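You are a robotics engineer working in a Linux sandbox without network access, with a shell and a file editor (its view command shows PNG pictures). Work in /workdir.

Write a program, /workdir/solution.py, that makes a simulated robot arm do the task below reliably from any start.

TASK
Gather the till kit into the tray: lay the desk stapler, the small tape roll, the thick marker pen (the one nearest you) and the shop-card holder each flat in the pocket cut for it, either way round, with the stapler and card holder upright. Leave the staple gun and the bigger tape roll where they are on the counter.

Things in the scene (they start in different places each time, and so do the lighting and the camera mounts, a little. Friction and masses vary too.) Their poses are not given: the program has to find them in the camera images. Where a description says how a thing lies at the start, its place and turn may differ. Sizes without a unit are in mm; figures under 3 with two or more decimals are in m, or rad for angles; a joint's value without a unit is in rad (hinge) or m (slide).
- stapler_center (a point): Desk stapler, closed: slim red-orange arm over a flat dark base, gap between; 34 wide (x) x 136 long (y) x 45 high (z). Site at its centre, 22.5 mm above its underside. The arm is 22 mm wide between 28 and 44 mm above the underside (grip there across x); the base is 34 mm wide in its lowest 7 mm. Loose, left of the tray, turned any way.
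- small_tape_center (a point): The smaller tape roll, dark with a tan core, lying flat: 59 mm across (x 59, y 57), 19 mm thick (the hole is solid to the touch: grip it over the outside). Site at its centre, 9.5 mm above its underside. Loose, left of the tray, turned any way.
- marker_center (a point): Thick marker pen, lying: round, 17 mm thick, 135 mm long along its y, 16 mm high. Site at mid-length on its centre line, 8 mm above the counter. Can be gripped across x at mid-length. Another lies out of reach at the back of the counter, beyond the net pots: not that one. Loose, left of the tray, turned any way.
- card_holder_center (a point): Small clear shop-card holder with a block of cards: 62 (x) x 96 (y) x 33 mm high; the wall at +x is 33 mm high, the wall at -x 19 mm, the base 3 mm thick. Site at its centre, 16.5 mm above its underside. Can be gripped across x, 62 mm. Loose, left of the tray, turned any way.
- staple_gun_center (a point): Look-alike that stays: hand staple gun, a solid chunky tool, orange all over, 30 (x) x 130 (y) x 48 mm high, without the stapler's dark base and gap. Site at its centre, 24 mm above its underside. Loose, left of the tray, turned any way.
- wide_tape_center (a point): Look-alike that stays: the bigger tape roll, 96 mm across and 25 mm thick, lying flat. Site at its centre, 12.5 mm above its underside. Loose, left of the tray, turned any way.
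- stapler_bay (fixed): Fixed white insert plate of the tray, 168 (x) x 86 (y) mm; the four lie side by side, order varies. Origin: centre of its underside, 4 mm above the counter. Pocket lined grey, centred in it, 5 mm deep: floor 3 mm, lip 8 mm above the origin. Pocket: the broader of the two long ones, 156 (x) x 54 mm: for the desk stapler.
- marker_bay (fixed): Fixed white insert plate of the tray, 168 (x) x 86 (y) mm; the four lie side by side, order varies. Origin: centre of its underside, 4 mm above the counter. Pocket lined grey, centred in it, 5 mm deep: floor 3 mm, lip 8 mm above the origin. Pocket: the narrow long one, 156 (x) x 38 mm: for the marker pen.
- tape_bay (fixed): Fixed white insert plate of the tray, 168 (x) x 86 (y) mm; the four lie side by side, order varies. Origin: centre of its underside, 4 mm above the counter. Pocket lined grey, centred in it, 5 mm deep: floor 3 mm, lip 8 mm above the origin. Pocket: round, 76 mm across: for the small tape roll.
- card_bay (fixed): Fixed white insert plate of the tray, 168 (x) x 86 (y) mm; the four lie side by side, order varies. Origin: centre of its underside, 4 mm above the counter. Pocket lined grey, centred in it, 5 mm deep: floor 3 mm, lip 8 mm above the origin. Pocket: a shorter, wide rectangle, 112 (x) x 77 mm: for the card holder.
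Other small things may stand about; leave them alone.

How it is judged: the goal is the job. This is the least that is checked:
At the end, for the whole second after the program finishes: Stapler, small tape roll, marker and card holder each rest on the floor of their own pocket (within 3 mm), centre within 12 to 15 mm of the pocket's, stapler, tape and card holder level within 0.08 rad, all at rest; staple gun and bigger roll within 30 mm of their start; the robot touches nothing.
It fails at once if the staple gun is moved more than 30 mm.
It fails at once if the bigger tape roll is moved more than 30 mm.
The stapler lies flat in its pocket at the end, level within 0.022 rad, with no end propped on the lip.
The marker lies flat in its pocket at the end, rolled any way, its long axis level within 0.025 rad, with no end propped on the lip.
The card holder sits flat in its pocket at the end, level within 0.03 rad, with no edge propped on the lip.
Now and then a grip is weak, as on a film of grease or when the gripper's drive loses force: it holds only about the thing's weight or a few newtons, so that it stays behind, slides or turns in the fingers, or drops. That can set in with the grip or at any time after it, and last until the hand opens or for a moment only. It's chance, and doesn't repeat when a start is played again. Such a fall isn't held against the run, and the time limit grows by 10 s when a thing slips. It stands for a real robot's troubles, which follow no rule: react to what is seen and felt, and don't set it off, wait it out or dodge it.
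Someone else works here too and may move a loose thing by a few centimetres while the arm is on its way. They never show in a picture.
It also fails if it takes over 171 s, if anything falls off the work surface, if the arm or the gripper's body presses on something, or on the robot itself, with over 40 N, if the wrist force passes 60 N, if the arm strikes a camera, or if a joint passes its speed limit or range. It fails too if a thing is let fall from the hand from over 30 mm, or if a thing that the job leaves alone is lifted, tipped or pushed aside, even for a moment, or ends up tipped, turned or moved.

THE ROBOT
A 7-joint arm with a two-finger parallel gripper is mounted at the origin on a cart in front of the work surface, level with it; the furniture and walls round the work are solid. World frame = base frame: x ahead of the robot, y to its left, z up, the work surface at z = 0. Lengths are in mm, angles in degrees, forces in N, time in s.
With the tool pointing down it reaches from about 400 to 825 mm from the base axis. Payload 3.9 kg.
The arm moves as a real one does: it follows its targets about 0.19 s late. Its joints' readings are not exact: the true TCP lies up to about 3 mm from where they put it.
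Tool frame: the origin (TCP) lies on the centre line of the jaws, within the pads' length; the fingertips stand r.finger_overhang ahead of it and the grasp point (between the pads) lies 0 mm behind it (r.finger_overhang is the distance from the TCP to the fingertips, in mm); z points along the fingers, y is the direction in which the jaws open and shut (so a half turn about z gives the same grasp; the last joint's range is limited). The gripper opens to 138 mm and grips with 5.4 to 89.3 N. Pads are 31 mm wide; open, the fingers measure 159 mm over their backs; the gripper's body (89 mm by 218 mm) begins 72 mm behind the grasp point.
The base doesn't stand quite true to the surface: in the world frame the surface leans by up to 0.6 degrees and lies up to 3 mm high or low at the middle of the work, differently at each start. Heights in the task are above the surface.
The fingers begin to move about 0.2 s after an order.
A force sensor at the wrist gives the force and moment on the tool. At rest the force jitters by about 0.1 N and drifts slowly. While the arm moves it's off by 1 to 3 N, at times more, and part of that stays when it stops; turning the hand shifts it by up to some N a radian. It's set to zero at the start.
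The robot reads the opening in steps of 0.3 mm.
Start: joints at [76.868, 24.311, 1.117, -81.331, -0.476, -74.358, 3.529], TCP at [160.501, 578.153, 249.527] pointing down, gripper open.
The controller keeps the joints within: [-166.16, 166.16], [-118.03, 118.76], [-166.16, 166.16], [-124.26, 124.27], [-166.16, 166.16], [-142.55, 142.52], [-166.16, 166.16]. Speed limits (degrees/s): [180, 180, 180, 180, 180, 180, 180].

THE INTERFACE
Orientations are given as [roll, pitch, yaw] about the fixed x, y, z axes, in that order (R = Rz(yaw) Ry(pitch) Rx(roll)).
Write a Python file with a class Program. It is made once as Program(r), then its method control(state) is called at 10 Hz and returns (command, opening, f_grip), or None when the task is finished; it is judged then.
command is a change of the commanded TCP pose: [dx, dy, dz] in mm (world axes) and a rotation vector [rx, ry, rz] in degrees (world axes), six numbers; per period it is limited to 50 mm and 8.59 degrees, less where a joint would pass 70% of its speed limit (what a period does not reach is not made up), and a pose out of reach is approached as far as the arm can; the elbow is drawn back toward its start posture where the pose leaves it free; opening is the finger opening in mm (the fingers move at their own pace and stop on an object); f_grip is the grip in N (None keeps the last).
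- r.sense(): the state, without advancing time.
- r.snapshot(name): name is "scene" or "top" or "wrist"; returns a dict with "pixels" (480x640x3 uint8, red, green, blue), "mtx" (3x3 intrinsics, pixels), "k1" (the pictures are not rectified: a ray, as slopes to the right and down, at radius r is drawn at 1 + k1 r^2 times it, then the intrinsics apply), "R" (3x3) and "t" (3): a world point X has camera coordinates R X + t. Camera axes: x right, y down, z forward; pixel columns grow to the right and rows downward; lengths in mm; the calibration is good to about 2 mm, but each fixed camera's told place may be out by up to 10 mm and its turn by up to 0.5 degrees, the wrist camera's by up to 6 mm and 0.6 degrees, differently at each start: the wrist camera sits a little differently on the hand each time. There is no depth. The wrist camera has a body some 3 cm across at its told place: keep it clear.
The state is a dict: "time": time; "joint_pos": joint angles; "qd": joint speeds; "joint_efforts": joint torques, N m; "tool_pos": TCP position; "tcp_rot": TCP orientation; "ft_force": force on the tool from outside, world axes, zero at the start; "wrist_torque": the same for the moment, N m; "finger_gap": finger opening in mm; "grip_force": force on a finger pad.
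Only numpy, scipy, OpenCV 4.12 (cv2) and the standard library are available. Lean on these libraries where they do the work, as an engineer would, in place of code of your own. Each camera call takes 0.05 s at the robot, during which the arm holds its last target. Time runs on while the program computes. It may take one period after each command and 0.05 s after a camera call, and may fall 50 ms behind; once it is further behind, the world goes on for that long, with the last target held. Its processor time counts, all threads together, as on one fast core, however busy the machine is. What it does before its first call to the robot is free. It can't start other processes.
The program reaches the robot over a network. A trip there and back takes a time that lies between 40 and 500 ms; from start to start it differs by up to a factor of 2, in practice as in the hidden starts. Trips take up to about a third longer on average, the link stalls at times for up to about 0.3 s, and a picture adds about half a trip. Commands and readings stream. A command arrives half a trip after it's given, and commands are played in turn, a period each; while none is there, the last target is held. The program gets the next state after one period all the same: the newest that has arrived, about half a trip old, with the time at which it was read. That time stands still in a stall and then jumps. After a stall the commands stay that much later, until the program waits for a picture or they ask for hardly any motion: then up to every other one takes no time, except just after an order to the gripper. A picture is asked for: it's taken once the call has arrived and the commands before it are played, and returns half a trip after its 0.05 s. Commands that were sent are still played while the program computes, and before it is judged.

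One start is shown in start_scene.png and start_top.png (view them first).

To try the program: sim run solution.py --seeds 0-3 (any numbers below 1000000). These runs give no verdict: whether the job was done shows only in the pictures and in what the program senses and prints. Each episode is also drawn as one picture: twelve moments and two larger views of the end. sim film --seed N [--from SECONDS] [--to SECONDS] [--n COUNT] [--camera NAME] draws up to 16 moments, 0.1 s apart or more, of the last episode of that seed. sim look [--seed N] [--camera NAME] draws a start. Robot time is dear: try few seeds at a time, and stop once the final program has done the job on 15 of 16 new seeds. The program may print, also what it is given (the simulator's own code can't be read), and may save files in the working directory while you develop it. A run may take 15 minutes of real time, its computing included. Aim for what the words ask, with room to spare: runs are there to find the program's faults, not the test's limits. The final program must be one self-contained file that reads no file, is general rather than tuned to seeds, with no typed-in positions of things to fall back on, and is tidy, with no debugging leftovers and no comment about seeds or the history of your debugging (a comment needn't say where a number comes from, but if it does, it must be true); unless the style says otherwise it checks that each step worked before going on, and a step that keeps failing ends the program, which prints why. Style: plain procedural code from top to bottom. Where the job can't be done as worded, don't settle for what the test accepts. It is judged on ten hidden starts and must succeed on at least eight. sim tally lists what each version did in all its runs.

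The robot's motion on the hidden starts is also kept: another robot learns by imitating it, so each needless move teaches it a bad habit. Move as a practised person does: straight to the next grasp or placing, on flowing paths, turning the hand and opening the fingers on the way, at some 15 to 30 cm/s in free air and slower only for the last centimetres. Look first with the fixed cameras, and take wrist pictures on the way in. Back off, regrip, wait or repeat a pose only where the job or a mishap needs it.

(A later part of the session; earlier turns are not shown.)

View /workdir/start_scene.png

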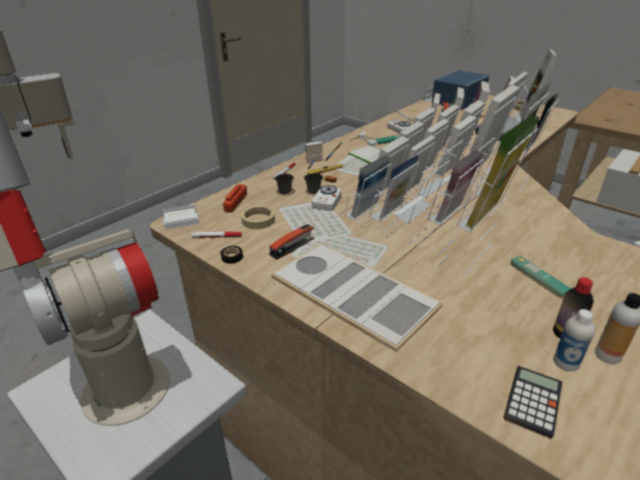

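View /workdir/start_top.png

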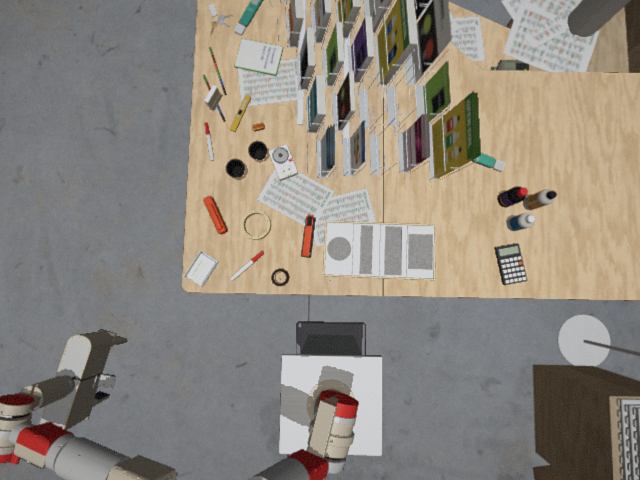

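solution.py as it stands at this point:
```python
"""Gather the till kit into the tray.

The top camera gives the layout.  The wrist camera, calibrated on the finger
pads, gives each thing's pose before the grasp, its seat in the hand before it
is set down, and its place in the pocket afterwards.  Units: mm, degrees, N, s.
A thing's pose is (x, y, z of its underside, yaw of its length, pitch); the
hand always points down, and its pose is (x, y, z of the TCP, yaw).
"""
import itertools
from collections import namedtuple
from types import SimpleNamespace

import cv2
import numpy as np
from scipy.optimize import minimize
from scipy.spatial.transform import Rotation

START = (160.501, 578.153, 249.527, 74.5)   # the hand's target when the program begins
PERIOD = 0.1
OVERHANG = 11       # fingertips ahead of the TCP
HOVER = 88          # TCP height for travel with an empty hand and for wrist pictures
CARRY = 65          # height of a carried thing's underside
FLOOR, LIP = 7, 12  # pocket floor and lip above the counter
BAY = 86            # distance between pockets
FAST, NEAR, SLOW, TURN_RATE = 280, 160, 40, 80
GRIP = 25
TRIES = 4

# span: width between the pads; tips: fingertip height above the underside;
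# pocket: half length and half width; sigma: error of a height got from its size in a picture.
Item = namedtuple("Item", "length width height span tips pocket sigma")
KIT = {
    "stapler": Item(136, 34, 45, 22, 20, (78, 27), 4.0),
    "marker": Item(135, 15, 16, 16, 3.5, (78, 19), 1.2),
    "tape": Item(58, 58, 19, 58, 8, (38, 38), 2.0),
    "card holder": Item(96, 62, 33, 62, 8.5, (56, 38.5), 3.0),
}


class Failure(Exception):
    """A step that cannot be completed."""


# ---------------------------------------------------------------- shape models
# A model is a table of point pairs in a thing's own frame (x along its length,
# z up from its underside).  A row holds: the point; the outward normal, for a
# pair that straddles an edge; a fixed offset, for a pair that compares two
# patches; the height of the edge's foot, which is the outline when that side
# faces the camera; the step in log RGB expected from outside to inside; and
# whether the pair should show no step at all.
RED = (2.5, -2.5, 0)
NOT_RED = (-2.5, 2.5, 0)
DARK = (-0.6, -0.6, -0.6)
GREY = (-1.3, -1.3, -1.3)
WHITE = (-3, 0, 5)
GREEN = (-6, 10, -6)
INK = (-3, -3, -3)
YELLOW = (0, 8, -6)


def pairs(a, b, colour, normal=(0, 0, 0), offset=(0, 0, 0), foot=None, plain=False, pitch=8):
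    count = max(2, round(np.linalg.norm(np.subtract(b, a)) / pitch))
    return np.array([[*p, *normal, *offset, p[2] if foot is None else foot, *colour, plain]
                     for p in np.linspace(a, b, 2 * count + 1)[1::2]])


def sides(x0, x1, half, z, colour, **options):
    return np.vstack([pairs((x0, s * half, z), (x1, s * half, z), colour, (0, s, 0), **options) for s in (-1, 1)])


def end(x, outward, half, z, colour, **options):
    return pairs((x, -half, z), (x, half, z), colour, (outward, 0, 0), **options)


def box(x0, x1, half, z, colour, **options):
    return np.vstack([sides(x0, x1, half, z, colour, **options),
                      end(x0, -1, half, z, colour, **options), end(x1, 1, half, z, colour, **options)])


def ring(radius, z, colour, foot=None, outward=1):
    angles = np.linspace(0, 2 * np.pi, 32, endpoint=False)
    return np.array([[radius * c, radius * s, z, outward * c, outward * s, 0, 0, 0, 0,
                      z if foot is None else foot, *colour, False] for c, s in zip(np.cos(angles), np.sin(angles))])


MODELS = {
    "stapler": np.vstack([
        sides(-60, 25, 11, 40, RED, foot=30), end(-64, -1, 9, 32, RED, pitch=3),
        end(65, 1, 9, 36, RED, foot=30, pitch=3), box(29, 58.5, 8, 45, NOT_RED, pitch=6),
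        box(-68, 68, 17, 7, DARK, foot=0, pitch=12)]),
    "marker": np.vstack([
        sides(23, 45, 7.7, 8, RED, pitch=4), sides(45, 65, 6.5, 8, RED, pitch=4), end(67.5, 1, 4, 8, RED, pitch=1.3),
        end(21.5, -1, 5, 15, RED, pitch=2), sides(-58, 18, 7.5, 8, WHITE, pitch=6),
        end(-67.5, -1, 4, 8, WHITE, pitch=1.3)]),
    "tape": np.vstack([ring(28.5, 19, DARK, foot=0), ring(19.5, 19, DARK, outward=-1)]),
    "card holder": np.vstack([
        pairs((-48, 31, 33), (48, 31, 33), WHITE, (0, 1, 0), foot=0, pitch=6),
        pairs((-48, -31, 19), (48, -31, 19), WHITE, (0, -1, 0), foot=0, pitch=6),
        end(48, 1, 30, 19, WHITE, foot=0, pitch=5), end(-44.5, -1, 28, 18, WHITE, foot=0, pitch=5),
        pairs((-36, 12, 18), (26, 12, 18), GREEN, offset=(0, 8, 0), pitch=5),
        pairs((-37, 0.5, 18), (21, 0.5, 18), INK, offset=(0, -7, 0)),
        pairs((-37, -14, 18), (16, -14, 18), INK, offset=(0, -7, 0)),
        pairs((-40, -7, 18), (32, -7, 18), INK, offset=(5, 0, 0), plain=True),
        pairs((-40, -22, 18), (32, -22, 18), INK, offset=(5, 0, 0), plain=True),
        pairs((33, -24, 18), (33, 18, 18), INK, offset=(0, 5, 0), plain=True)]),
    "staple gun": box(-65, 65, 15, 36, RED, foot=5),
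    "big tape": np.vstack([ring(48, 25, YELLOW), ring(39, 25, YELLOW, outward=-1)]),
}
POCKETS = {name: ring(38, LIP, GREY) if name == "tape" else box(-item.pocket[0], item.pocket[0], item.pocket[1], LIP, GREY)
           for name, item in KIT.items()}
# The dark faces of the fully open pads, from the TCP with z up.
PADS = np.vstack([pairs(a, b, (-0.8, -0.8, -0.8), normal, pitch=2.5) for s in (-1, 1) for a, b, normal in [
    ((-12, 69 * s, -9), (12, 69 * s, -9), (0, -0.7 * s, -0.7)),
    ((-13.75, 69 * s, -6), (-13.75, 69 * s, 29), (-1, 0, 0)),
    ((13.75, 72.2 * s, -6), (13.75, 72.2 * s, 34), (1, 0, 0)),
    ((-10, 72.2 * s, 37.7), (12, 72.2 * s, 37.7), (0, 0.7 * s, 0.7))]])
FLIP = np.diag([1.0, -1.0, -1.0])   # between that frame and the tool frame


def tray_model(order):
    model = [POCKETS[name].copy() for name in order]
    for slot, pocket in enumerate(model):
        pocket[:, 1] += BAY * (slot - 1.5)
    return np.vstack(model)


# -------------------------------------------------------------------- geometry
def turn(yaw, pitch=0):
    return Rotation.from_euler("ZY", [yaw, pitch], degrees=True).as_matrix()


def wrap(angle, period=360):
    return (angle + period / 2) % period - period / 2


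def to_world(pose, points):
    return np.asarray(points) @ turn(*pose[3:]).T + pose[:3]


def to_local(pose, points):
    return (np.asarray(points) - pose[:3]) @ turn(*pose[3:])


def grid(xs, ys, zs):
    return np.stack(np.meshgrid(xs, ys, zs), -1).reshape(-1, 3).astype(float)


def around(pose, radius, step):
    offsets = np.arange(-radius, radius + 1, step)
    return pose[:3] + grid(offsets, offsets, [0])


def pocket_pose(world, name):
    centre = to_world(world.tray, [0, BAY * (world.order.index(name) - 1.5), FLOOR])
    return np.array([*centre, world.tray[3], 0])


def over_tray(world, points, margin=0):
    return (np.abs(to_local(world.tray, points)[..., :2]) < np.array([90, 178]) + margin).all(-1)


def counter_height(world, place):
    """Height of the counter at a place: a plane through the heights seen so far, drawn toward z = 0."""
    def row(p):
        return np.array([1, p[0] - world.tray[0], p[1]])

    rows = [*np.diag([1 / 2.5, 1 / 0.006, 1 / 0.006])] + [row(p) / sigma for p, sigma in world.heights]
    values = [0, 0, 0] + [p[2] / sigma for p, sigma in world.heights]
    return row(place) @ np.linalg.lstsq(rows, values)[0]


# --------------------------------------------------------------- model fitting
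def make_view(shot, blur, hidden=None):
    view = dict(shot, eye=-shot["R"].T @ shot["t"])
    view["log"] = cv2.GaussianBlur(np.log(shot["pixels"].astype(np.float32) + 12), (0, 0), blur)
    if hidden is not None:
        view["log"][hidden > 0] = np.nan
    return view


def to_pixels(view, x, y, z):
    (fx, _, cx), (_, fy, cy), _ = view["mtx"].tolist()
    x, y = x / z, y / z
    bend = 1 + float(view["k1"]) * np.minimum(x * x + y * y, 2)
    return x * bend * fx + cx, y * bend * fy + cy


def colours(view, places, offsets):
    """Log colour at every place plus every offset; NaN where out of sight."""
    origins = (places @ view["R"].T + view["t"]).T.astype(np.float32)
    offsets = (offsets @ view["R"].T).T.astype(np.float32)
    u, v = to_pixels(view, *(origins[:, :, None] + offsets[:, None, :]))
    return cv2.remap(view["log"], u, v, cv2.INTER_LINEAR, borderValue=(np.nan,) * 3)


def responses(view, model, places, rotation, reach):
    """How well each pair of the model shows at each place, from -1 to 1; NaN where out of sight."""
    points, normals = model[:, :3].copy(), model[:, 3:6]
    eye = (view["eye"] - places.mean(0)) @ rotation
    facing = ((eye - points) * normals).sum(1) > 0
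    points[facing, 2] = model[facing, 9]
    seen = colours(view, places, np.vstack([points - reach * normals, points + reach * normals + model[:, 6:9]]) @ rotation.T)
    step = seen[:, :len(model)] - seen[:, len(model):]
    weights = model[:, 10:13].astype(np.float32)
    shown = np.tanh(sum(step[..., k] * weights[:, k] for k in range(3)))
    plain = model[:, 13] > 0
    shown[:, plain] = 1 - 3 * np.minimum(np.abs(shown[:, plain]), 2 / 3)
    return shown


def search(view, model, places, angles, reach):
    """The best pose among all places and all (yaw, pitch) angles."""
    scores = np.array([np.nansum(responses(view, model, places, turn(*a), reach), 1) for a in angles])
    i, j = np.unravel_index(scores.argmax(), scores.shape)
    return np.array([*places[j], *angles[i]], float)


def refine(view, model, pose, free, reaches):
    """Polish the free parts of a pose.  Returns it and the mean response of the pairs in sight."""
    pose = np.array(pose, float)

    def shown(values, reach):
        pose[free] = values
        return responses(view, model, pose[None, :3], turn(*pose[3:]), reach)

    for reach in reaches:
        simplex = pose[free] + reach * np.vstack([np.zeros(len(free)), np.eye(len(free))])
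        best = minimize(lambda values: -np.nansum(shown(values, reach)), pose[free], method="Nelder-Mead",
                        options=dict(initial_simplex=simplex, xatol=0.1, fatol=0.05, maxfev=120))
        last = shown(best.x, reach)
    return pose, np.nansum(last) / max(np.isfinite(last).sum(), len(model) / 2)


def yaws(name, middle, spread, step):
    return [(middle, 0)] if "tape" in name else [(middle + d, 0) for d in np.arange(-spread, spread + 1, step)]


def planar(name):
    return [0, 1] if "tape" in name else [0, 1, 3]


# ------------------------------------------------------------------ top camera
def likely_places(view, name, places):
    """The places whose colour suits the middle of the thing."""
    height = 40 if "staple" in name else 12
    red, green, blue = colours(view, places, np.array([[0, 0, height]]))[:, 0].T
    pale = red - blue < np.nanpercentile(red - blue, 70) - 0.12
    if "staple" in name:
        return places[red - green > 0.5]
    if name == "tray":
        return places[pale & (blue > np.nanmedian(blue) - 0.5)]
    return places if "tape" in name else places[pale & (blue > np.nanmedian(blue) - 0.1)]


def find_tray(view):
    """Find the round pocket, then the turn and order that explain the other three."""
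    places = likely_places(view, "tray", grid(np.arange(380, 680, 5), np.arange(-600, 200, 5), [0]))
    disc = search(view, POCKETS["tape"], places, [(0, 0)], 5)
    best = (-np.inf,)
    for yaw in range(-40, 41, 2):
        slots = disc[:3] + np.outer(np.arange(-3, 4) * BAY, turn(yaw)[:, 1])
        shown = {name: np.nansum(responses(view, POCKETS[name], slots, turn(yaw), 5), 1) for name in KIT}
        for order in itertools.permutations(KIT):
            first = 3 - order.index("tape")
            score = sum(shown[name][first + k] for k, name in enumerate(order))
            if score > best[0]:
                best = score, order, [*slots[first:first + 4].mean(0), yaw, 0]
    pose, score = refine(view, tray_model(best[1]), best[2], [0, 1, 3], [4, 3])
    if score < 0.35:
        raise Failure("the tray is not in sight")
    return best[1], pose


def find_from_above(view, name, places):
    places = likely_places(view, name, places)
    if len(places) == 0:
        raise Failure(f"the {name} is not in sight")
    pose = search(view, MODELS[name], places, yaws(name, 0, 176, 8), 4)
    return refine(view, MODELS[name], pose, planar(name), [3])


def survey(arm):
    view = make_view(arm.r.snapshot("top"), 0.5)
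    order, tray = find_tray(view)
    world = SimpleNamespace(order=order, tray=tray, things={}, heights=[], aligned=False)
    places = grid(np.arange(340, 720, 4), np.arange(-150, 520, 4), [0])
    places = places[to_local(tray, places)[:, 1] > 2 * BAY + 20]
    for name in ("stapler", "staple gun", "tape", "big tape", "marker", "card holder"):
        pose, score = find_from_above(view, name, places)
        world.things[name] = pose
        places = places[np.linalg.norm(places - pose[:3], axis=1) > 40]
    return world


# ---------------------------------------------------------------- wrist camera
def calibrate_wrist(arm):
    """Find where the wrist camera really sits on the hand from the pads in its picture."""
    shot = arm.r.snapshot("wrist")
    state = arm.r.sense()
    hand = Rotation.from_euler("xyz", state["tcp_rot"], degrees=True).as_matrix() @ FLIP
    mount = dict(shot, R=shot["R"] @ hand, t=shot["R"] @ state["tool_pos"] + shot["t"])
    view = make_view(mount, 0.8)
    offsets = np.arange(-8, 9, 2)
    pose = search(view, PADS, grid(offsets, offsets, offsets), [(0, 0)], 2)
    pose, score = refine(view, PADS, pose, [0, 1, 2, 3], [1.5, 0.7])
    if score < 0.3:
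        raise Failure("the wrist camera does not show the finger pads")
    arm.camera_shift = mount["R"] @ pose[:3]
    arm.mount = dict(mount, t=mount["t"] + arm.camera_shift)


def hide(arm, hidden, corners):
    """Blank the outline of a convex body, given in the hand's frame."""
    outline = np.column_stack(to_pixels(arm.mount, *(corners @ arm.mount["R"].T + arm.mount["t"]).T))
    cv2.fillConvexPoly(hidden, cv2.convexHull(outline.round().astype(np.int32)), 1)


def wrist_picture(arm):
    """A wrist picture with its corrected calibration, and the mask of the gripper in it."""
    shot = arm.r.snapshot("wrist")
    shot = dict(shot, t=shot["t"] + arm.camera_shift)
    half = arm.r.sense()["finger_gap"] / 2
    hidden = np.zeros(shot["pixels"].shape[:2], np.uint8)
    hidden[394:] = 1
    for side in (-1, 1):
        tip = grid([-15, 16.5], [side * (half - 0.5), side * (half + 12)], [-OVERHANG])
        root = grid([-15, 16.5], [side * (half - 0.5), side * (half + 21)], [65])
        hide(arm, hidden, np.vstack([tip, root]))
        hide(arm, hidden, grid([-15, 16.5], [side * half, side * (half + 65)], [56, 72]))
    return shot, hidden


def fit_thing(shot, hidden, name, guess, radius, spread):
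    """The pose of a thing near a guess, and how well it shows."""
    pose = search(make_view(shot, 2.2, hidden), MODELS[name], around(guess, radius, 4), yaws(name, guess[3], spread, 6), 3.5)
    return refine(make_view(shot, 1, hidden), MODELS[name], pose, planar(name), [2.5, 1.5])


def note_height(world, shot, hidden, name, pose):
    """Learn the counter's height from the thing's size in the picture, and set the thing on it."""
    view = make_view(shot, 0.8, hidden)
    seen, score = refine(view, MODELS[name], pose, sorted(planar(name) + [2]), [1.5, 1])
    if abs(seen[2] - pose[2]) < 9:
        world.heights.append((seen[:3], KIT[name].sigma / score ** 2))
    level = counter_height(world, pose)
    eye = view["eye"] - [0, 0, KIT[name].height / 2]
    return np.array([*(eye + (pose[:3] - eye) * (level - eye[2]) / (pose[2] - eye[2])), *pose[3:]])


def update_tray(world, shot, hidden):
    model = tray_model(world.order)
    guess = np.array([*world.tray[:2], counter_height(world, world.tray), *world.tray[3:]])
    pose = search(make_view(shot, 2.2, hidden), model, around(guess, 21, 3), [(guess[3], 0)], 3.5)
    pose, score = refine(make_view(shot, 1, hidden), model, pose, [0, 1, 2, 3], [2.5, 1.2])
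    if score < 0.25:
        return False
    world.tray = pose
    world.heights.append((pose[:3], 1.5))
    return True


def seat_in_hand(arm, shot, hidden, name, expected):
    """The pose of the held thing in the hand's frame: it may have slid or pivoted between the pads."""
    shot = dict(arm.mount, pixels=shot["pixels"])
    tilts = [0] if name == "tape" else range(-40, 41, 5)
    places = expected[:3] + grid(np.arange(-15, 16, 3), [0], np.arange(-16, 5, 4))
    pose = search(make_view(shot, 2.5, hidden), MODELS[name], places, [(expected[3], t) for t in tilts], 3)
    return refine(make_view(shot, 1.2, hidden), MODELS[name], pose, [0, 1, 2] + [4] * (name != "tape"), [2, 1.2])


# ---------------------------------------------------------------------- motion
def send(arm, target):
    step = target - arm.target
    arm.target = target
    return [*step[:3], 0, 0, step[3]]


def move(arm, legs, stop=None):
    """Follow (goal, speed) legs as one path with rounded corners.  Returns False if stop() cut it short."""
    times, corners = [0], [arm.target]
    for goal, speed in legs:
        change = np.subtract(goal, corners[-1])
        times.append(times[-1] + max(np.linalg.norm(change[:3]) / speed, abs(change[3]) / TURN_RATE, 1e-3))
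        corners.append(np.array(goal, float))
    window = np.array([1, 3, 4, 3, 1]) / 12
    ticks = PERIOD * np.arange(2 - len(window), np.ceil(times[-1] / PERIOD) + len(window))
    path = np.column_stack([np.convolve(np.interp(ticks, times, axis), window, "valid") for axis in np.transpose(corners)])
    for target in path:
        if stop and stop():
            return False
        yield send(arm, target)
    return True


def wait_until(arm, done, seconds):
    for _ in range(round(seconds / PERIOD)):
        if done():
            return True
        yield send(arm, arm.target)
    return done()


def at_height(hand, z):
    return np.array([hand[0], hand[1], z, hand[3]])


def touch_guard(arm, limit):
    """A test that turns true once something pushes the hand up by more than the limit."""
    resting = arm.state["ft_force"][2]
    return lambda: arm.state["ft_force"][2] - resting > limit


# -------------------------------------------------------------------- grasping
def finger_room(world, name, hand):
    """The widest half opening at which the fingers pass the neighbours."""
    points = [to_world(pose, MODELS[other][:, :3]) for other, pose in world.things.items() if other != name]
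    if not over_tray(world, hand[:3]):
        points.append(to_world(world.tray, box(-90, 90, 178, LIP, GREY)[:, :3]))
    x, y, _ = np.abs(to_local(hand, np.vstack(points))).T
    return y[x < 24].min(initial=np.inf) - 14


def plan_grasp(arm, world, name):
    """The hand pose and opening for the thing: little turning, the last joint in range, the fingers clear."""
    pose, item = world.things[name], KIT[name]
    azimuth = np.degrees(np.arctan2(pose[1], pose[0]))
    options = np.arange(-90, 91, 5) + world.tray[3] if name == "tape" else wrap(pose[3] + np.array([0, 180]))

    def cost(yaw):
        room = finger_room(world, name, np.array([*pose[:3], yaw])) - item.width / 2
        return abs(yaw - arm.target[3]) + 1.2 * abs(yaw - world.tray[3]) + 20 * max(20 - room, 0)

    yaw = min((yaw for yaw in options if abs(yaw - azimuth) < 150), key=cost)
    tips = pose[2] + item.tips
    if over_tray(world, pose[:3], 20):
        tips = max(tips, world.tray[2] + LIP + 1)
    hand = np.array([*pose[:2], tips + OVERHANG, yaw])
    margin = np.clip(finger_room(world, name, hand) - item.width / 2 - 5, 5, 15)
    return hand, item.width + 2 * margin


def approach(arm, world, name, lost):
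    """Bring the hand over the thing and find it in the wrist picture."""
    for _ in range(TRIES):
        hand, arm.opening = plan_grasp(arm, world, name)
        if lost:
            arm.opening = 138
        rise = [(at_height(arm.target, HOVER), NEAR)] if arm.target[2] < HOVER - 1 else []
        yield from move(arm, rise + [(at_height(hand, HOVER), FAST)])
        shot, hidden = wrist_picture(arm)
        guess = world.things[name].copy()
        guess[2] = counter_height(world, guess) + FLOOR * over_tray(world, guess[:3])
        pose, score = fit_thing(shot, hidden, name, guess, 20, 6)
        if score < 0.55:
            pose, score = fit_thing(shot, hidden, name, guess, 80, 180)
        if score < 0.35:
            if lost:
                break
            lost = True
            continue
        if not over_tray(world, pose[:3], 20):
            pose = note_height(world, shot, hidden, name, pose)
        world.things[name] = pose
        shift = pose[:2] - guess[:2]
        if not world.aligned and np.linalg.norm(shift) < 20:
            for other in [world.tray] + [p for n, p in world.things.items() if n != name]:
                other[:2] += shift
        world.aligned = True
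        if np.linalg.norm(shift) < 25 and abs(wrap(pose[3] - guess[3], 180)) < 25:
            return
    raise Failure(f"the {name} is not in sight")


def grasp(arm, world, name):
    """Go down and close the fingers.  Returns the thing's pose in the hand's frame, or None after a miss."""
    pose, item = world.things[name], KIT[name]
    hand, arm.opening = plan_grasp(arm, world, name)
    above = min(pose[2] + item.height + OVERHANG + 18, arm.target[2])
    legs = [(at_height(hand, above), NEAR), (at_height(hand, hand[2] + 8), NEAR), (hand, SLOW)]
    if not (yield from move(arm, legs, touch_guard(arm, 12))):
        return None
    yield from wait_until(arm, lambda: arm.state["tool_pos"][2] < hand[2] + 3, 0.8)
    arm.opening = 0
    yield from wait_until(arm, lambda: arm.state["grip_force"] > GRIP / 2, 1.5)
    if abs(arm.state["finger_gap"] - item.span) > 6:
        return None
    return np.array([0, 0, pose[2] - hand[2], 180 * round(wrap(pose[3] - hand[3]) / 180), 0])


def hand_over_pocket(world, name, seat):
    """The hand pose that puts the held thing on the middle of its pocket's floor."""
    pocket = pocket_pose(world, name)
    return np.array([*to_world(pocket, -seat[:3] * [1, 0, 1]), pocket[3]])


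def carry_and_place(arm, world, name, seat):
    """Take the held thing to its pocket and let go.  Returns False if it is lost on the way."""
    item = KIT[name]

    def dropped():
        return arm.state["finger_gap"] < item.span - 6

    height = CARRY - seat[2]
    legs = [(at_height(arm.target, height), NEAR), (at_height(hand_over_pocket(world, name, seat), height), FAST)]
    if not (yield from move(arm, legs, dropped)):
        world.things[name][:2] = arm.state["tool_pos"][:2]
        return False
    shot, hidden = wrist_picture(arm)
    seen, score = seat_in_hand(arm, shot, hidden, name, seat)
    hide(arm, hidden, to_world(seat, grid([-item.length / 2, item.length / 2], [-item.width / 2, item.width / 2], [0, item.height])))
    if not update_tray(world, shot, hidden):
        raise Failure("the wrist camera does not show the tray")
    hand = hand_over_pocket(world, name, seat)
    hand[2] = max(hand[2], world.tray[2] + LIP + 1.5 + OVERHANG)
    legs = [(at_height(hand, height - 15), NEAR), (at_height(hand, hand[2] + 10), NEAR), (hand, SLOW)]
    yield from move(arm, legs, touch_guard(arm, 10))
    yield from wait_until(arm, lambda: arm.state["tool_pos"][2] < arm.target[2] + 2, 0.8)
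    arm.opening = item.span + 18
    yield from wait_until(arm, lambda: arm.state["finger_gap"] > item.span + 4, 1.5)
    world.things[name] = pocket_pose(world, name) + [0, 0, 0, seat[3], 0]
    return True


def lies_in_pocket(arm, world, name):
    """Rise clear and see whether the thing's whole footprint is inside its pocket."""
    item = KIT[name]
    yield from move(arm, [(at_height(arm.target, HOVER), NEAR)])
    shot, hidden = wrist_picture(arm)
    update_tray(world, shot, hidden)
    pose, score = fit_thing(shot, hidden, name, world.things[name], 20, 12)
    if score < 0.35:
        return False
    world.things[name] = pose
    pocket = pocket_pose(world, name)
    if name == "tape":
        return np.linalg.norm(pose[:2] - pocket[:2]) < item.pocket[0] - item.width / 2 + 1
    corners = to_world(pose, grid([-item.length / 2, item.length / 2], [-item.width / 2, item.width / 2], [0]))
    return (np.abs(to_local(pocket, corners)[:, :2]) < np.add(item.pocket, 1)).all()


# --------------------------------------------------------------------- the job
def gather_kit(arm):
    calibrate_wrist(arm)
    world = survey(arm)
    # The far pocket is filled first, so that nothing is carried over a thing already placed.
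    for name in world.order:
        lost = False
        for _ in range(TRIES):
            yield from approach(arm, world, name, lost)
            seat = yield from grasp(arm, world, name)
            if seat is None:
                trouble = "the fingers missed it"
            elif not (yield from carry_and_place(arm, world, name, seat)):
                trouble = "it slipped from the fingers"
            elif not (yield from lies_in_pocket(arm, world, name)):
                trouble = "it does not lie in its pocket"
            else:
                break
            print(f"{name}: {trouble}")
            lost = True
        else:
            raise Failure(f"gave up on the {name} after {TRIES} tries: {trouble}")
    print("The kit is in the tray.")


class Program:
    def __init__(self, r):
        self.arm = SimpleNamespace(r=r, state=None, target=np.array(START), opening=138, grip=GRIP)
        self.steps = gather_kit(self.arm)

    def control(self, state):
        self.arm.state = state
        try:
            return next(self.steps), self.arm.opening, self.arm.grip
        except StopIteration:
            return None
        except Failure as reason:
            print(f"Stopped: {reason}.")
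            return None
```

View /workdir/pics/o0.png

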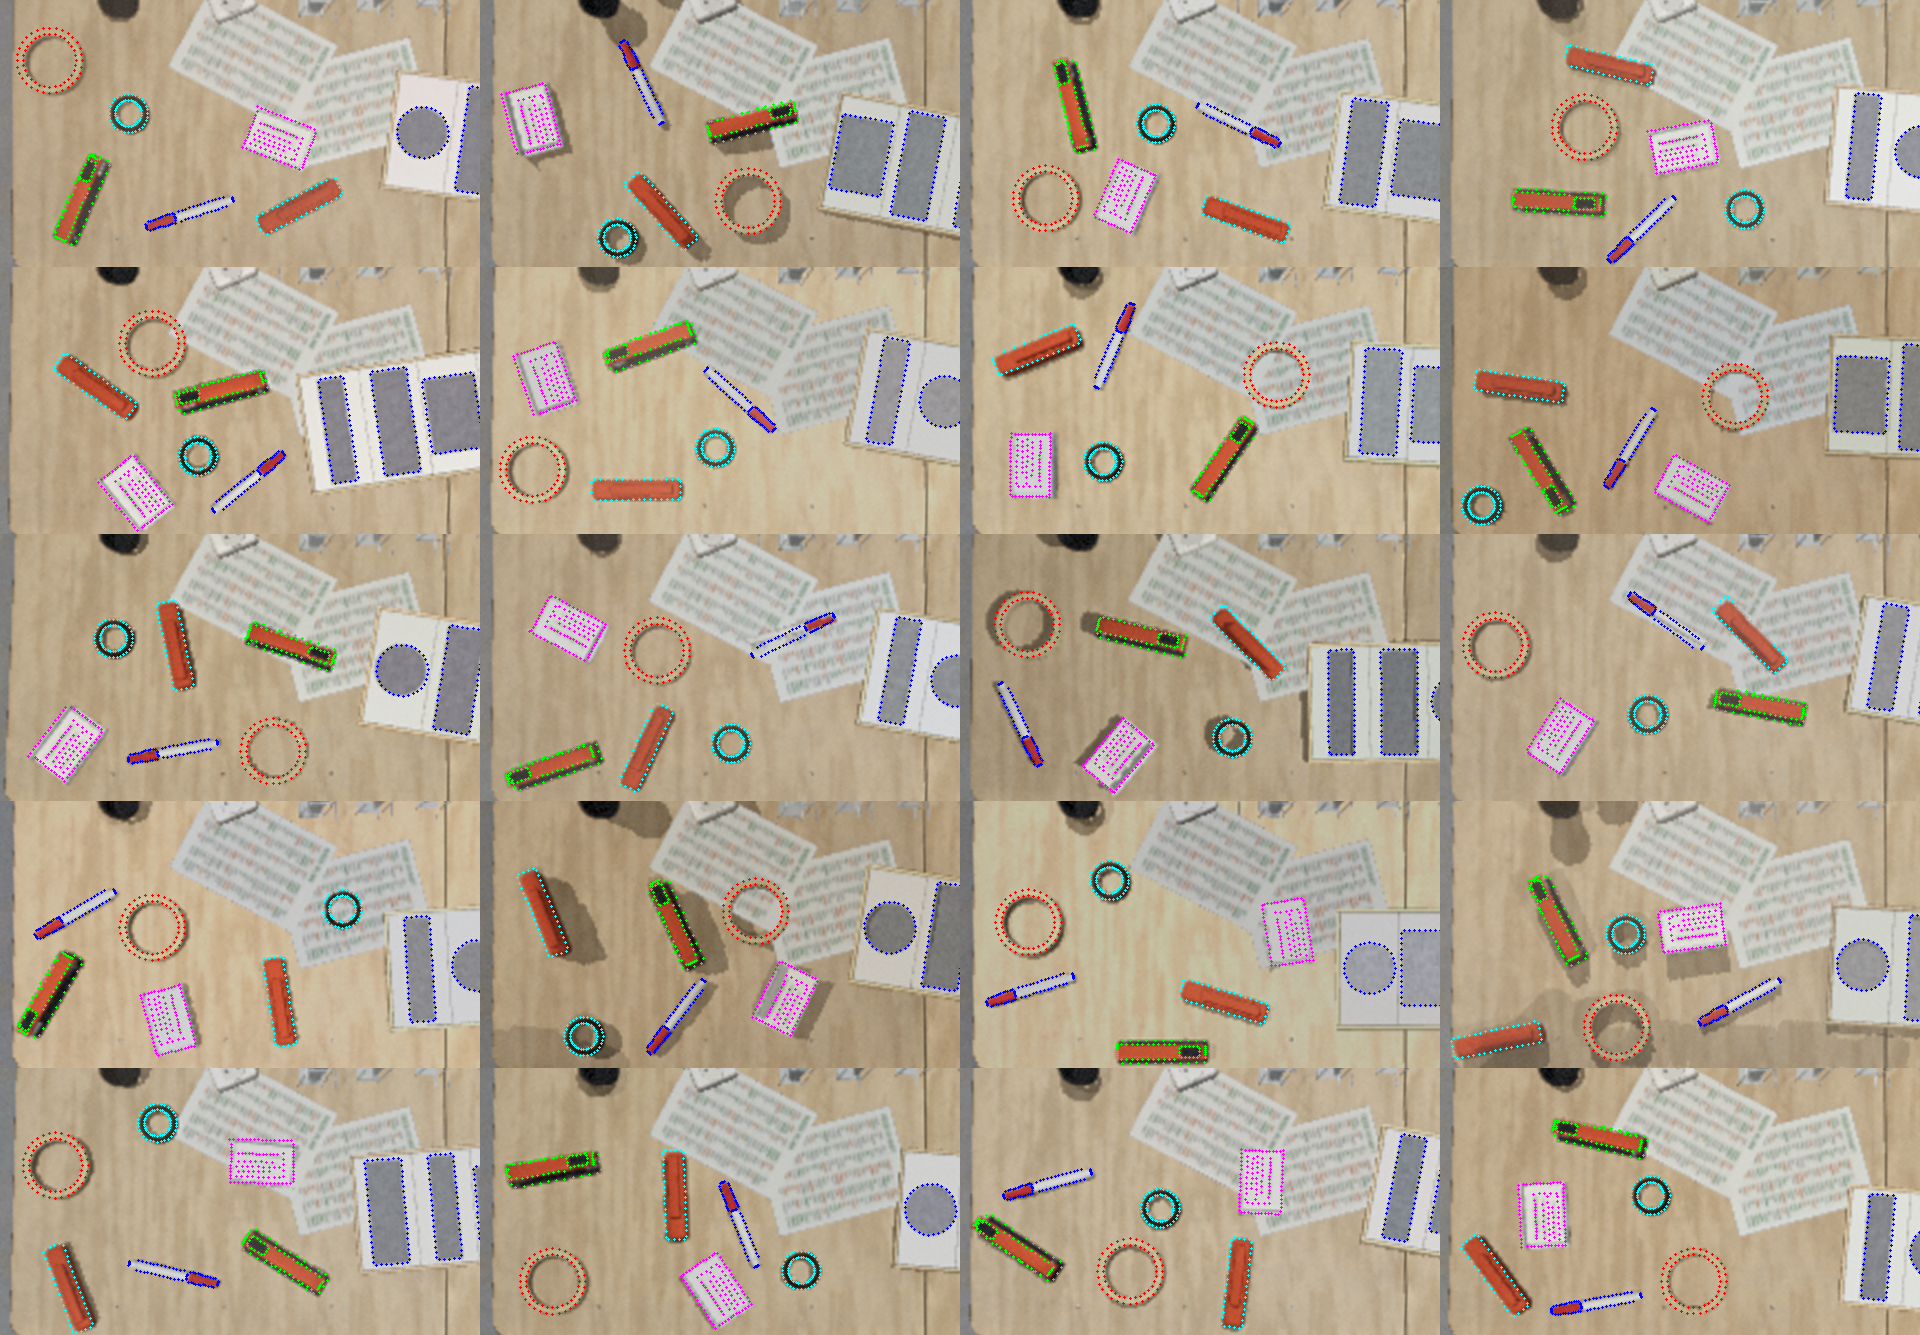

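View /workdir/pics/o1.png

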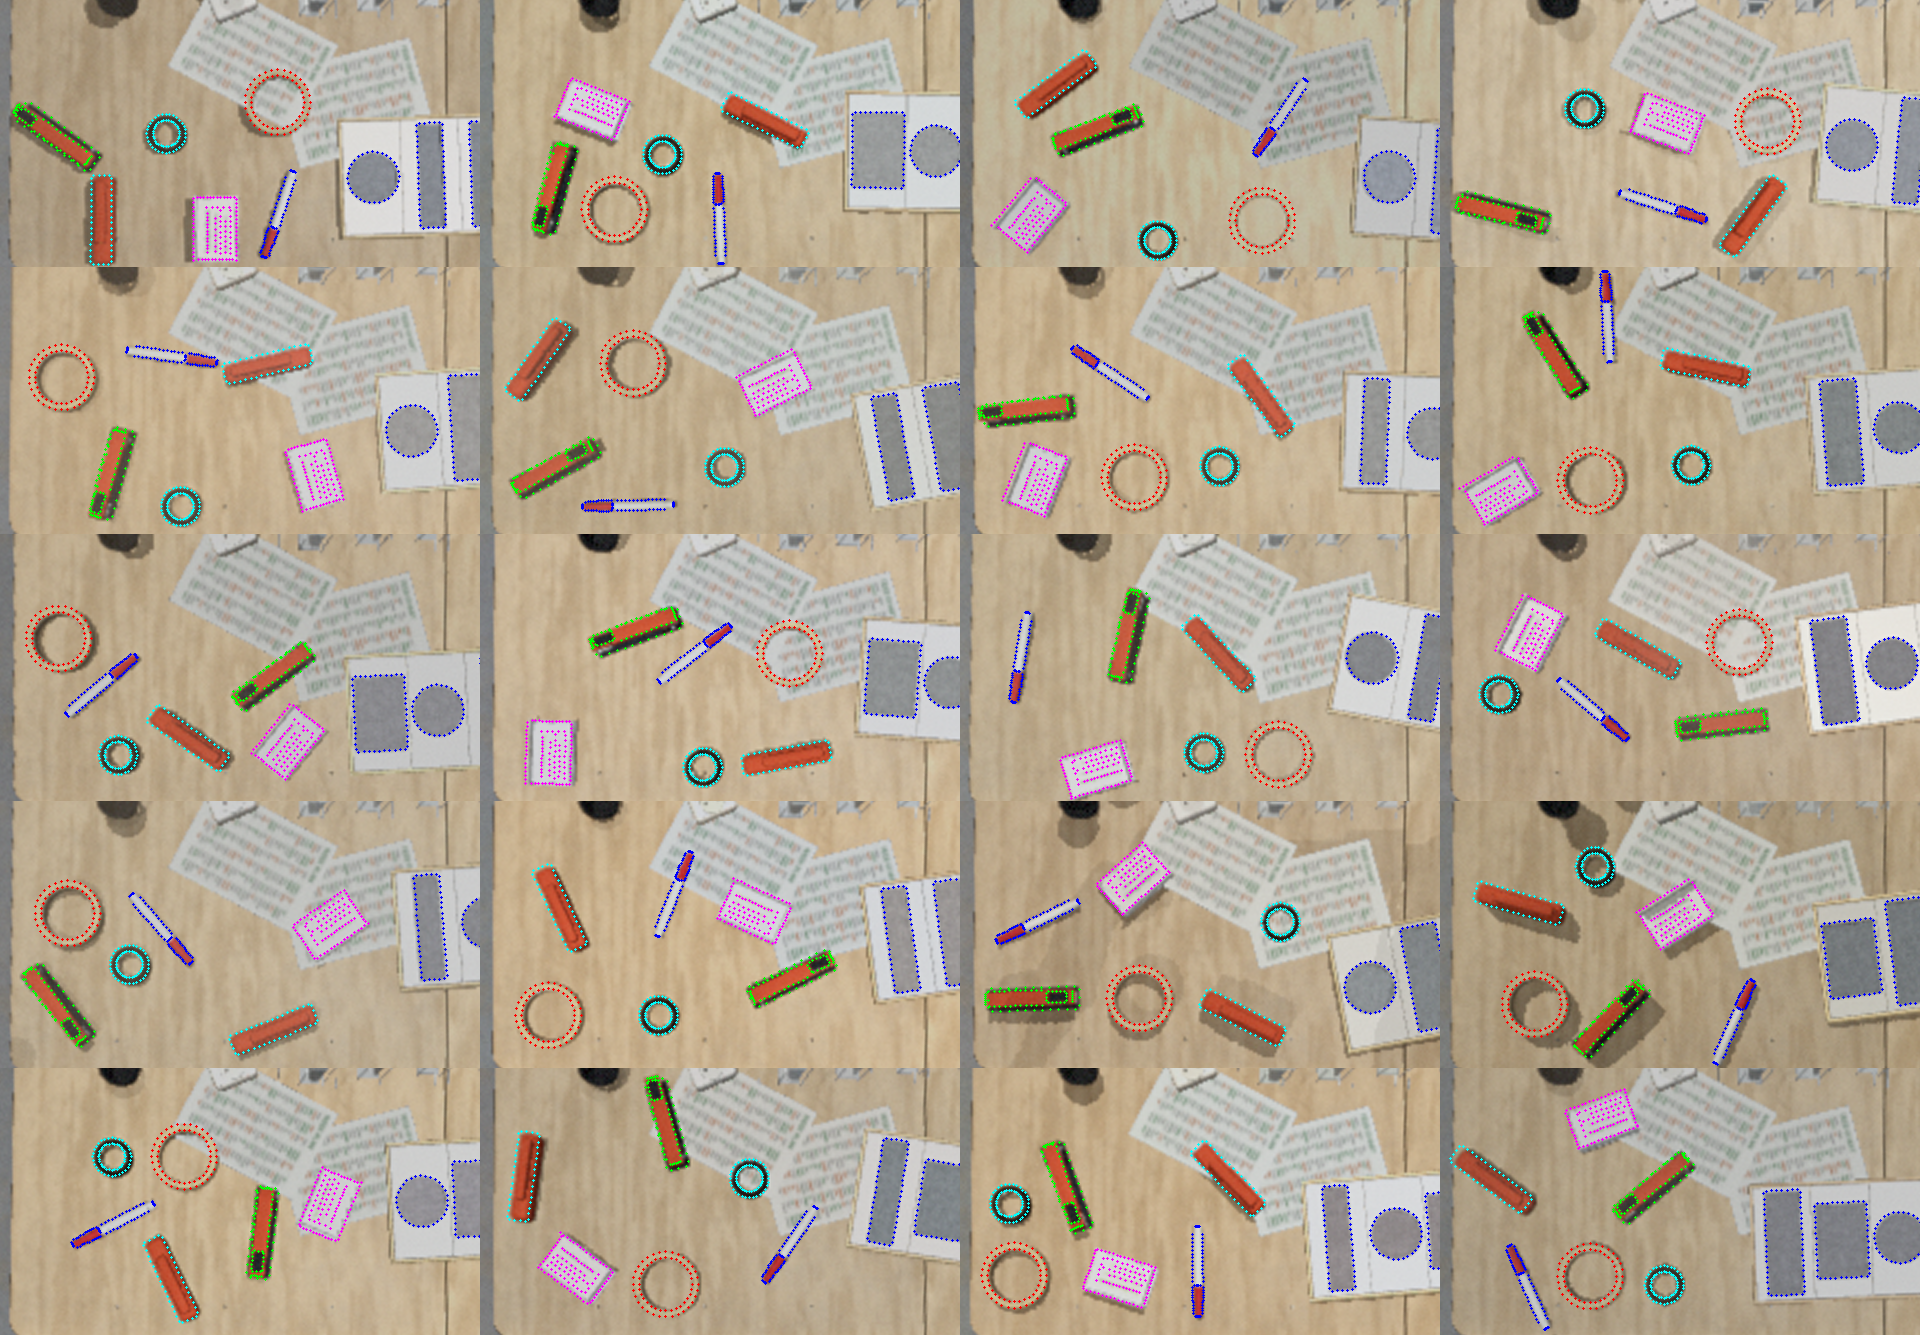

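```bash
cd /workdir; python3 - <<'E'
s=open('solution.py').read()
s=s.replace('''    return [(middle, 0)] if "tape" in name else [(middle + d, 0) for d in np.arange(-spread, spread + 1, step)]
''','''    """The (yaw, pitch) angles to try for a level thing; the card holder's two ends are easily confused."""
    if "tape" in name:
        return [(middle, 0)]
    ends = (0, 180) if name == "card holder" and spread < 90 else (0,)
    return [(middle + e + d, 0) for e in ends for d in np.arange(-spread, spread + 1, step)]
''').replace("name, guess, 20, 6)","name, guess, 24, 18)")
open('solution.py','w').write(s)
E
cat > tail.py <<'E'

import pickle as _pk, os as _os, time as _tm
_L=dict(st=[],pics=[],calls=[])
_A=[None]
np.set_printoptions(precision=1,suppress=True,linewidth=200)
def _wrapf(n):
    f=globals()[n]
    def g(*a,**k):
        t=_tm.process_time()
        aa=[x.copy() if isinstance(x,np.ndarray) else x for x in a if isinstance(x,(str,int,float)) or (isinstance(x,np.ndarray) and x.size<9)]
        r=f(*a,**k)
        out=r
        if n=='update_tray': out=(a[0].tray.copy(),r)
        if n=='note_height': out=(r.copy(),a[0].heights[-1] if a[0].heights else None)
        _L['calls'].append((n,_A[0].state['time'],len(_L['pics'])-1,_pk.loads(_pk.dumps(aa)),_pk.loads(_pk.dumps(out)),_tm.process_time()-t))
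        return r
    globals()[n]=g
for _n in ('fit_thing','note_height','update_tray','seat_in_hand','find_from_above'): _wrapf(_n)
class _R:
    def __init__(s,r): s.r=r
    def sense(s): return s.r.sense()
    def snapshot(s,n):
        d=s.r.snapshot(n); _L['pics'].append(dict(d,name=n,st=s.r.sense())); return d
_P=Program
class Program(_P):
    def __init__(s,r):
        super().__init__(_R(r)); _A[0]=s.arm
    def control(s,st):
        c=super().control(st)
        _L['st'].append((st,s.arm.target.copy(),s.arm.opening))
        if c is None or len(_L['st'])%100==0:
            _L['mount']=getattr(s.arm,'mount',None);_L['shift']=getattr(s.arm,'camera_shift',None)
            key='%.2f'%_L['pics'][1]['t'][1]
            if c is None: print('log',key)
            _pk.dump(_L,open('data/run_%s.pkl'%key,'wb'))
        return c
E
cat > touch.py <<'E'

_grasp=grasp
def grasp(arm,world,name):
    hand,arm.opening=plan_grasp(arm,world,name)
    z=world.things[name][2]
    yield from move(arm,[(at_height(hand,75),NEAR),(at_height(hand,z+19),NEAR)])
    yield from wait_until(arm,lambda:False,.5)
    rec=[];f0=arm.state['ft_force'][2]
    while arm.state['ft_force'][2]-f0<8 and arm.target[2]>z+2:
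        rec.append((arm.target[2]-11,arm.state['tool_pos'][2]-11,arm.state['ft_force'][2]-f0))
        yield send(arm,arm.target-[0,0,.7,0])
    for i in range(4):
        rec.append((arm.target[2]-11,arm.state['tool_pos'][2]-11,arm.state['ft_force'][2]-f0))
        yield send(arm,arm.target)
    print(name,'plane %.1f'%z,'seen',world.heights[-1:],np.array(rec)[-10:].T,sep='\n')
    yield from move(arm,[(hand+[0,0,4,0],SLOW)])
    return (yield from _grasp(arm,world,name))
E
cat > show.py <<'E'
import sys,pickle
from solution import *
np.set_printoptions(precision=1,suppress=True,linewidth=200)
L=pickle.load(open('data/run_%s.pkl'%sys.argv[1],'rb'))
print('shift',L['shift'])
ims={}
for n,t,i,a,r,dt in L['calls']:
    if n=='find_from_above': print(n,a[0],r[0],'%.2f'%r[1]);continue
    print('%.1f'%t,i,n,*a,'->',*[('%.2f'%x if isinstance(x,float) else x) for x in r],'(%.2fs)'%dt)
    p=L['pics'][i];im=ims.setdefault(i,p['pixels'].copy());v=dict(p,t=p['t']+L['shift'])
    if n=='seat_in_hand': v=L['mount']
    if n in('fit_thing','seat_in_hand'):
        X=to_world(r[0],MODELS[a[0]][:,:3])
        for u in np.column_stack(to_pixels(v,*(X@v['R'].T+v['t']).T)): cv2.circle(im,tuple(u.round().astype(int)),1,(0,255,0),-1)
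    if n=='update_tray':
        X=to_world(r[0],np.vstack([sides(-84,84,h,LIP,GREY) for h in(0,86,172)])[:,:3])
        for u in np.column_stack(to_pixels(v,*(X@v['R'].T+v['t']).T)): cv2.circle(im,tuple(u.round().astype(int)),1,(0,0,255),-1)
    cv2.putText(im,'%d t=%.1f'%(i,t),(5,20),0,.6,(255,0,255),2)
a=[x[:410] for x in ims.values()]
while len(a)%3: a.append(a[0]*0)
cv2.imwrite('pics/run.png',np.vstack([np.hstack(a[i:i+3]) for i in range(0,len(a),3)])[...,::-1])
if len(sys.argv)>2:
    for st,tg,o in L['st']:
        if float(sys.argv[2])<=st['time']<=float(sys.argv[3]): print('%.2f'%st['time'],tg,'%.0f'%o,st['tool_pos'],st['tcp_rot'],st['ft_force'],'%.1f %.1f'%(st['finger_gap'],st['grip_force']))
E
cat solution.py touch.py tail.py > dev.py; sim run dev.py --seeds 1-2
```

```text
seed 1: ran (62.42 s, 1.69 s of it while the program computed)
  peaks (forces smoothed over 0.04 s; joint_speed as a share of its limit): {'wrist_N': 27.01, 'joint_speed': 0.21}
  printed:
    stapler
    plane 0.5
    seen
    [(array([587.3,  20.3,   3.8]), np.float64(6.649725715733417))]
    [[ 0.1 -0.6 -1.3 -2.  -2.7 -3.4 -4.1 -4.1 -4.1 -4.1]
     [ 2.5  1.8  1.1  0.5 -0.4 -0.5 -0.6 -0.6 -0.6 -0.7]
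     [ 0.2  0.7  0.3  0.5  0.5  3.9  9.3 12.4 16.7 18.8]]
    tape
    plane -1.2
    seen
    [(array([410.6, 376.8,  -2.6]), np.float64(2.70714225217205))]
    [[ 1.2  0.5 -0.2 -0.9 -1.6 -2.3 -3.  -3.  -3.  -3. ]
     [ 3.5  2.9  2.2  1.6  1.   0.7  0.6  0.5  0.5  0.5]
     [ 0.3  0.2  0.5  0.   0.2  3.4  9.  12.5 17.2 19.4]]
    marker
    plane 2.0
    seen
    [(array([593.1, 164.3,   5.7]), np.float64(2.362495216855645))]
    [[-0.5 -1.2 -1.9 -2.6 -3.3 -4.  -4.7 -4.7 -4.7 -4.7]
     [ 1.9  1.3  0.5 -0.2 -0.7 -0.8 -0.8 -0.9 -0.9 -0.9]
     [ 0.  -0.1  0.1  0.1  2.   5.2 10.5 13.3 16.2 18.7]]
    card holder
    plane 1.3
    seen
    [(array([404.5, 228.1,   2.6]), np.float64(3.5701905996947887))]
    [[ 1.6  0.9  0.2 -0.5 -1.2 -1.9 -2.6 -2.6 -2.6 -2.6]
     [ 3.9  3.2  2.5  1.9  1.2  0.9  0.8  0.8  0.7  0.7]
     [-0.3 -0.2 -0.4 -0.3  0.   6.1 12.  17.7 22.9 26.5]]
    The kit is in the tray.
    log 501.65
seed 2: ran (64.83 s, 1.84 s of it while the program computed)
  peaks (forces smoothed over 0.04 s; joint_speed as a share of its limit): {'wrist_N': 36.52, 'joint_speed': 0.4}; upsets: ['stapler was moved 19 mm at 4.6 s']
  printed:
    card holder
    plane 0.1
    seen
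    [(array([576.6, 102.6,   0.3]), np.float64(5.532289818482168))]
    [[ 0.4 -0.3 -1.  -1.7 -2.4 -3.1 -3.8 -3.8 -3.8 -3.8]
     [ 3.1  2.4  1.7  1.   0.6  0.5  0.5  0.4  0.4  0.4]
     [-0.4  0.1  0.   0.3  2.3  6.1  9.2 12.8 15.7 18.5]]
    stapler
    plane -1.2
    seen
    [(array([453. ,  15.8,   2.2]), np.float64(5.6037642439528375))]
    [[-0.2 -0.9 -1.6 -2.3 -3.  -3.7 -4.4 -4.4 -4.4 -4.4]
     [ 2.3  1.6  0.9  0.2 -0.5 -0.7 -0.7 -0.8 -0.8 -0.8]
     [ 0.3  0.2  0.1 -0.1  0.4  6.8 12.2 17.9 25.3 29.8]]
    marker
    plane 4.2
    seen
    [(array([445. , 383.5,   5.2]), np.float64(1.5205848136802425))]
    [[-0.4 -1.1 -1.8 -2.5 -3.2 -3.9 -4.6 -4.6 -4.6 -4.6]
     [ 4.7  4.3  3.9  3.5  3.1  2.   1.9  1.9  1.9  1.8]
     [ 0.1 -0.1  0.2  0.2  0.2  2.6  9.4 12.5 15.4 20.1]]
    tape
    plane 2.0
    seen
    [(array([560.1, 364.8,  -2.7]), np.float64(2.351270552720988))]
    [[ 1.6  0.9  0.2 -0.5 -1.2 -1.9 -2.6 -2.6 -2.6 -2.6]
     [ 4.5  3.4  2.7  2.4  2.3  2.2  2.2  2.2  2.1  2.1]
     [-0.1  0.3  0.2  1.4  5.1  8.  10.1 12.7 15.2 17.8]]
    The kit is in the tray.
    log 524.24
seed 1 drawn, picture: /workdir/pics/film_7_1.png
seed 2 drawn, picture: /workdir/pics/film_7_2.png
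2 run
```

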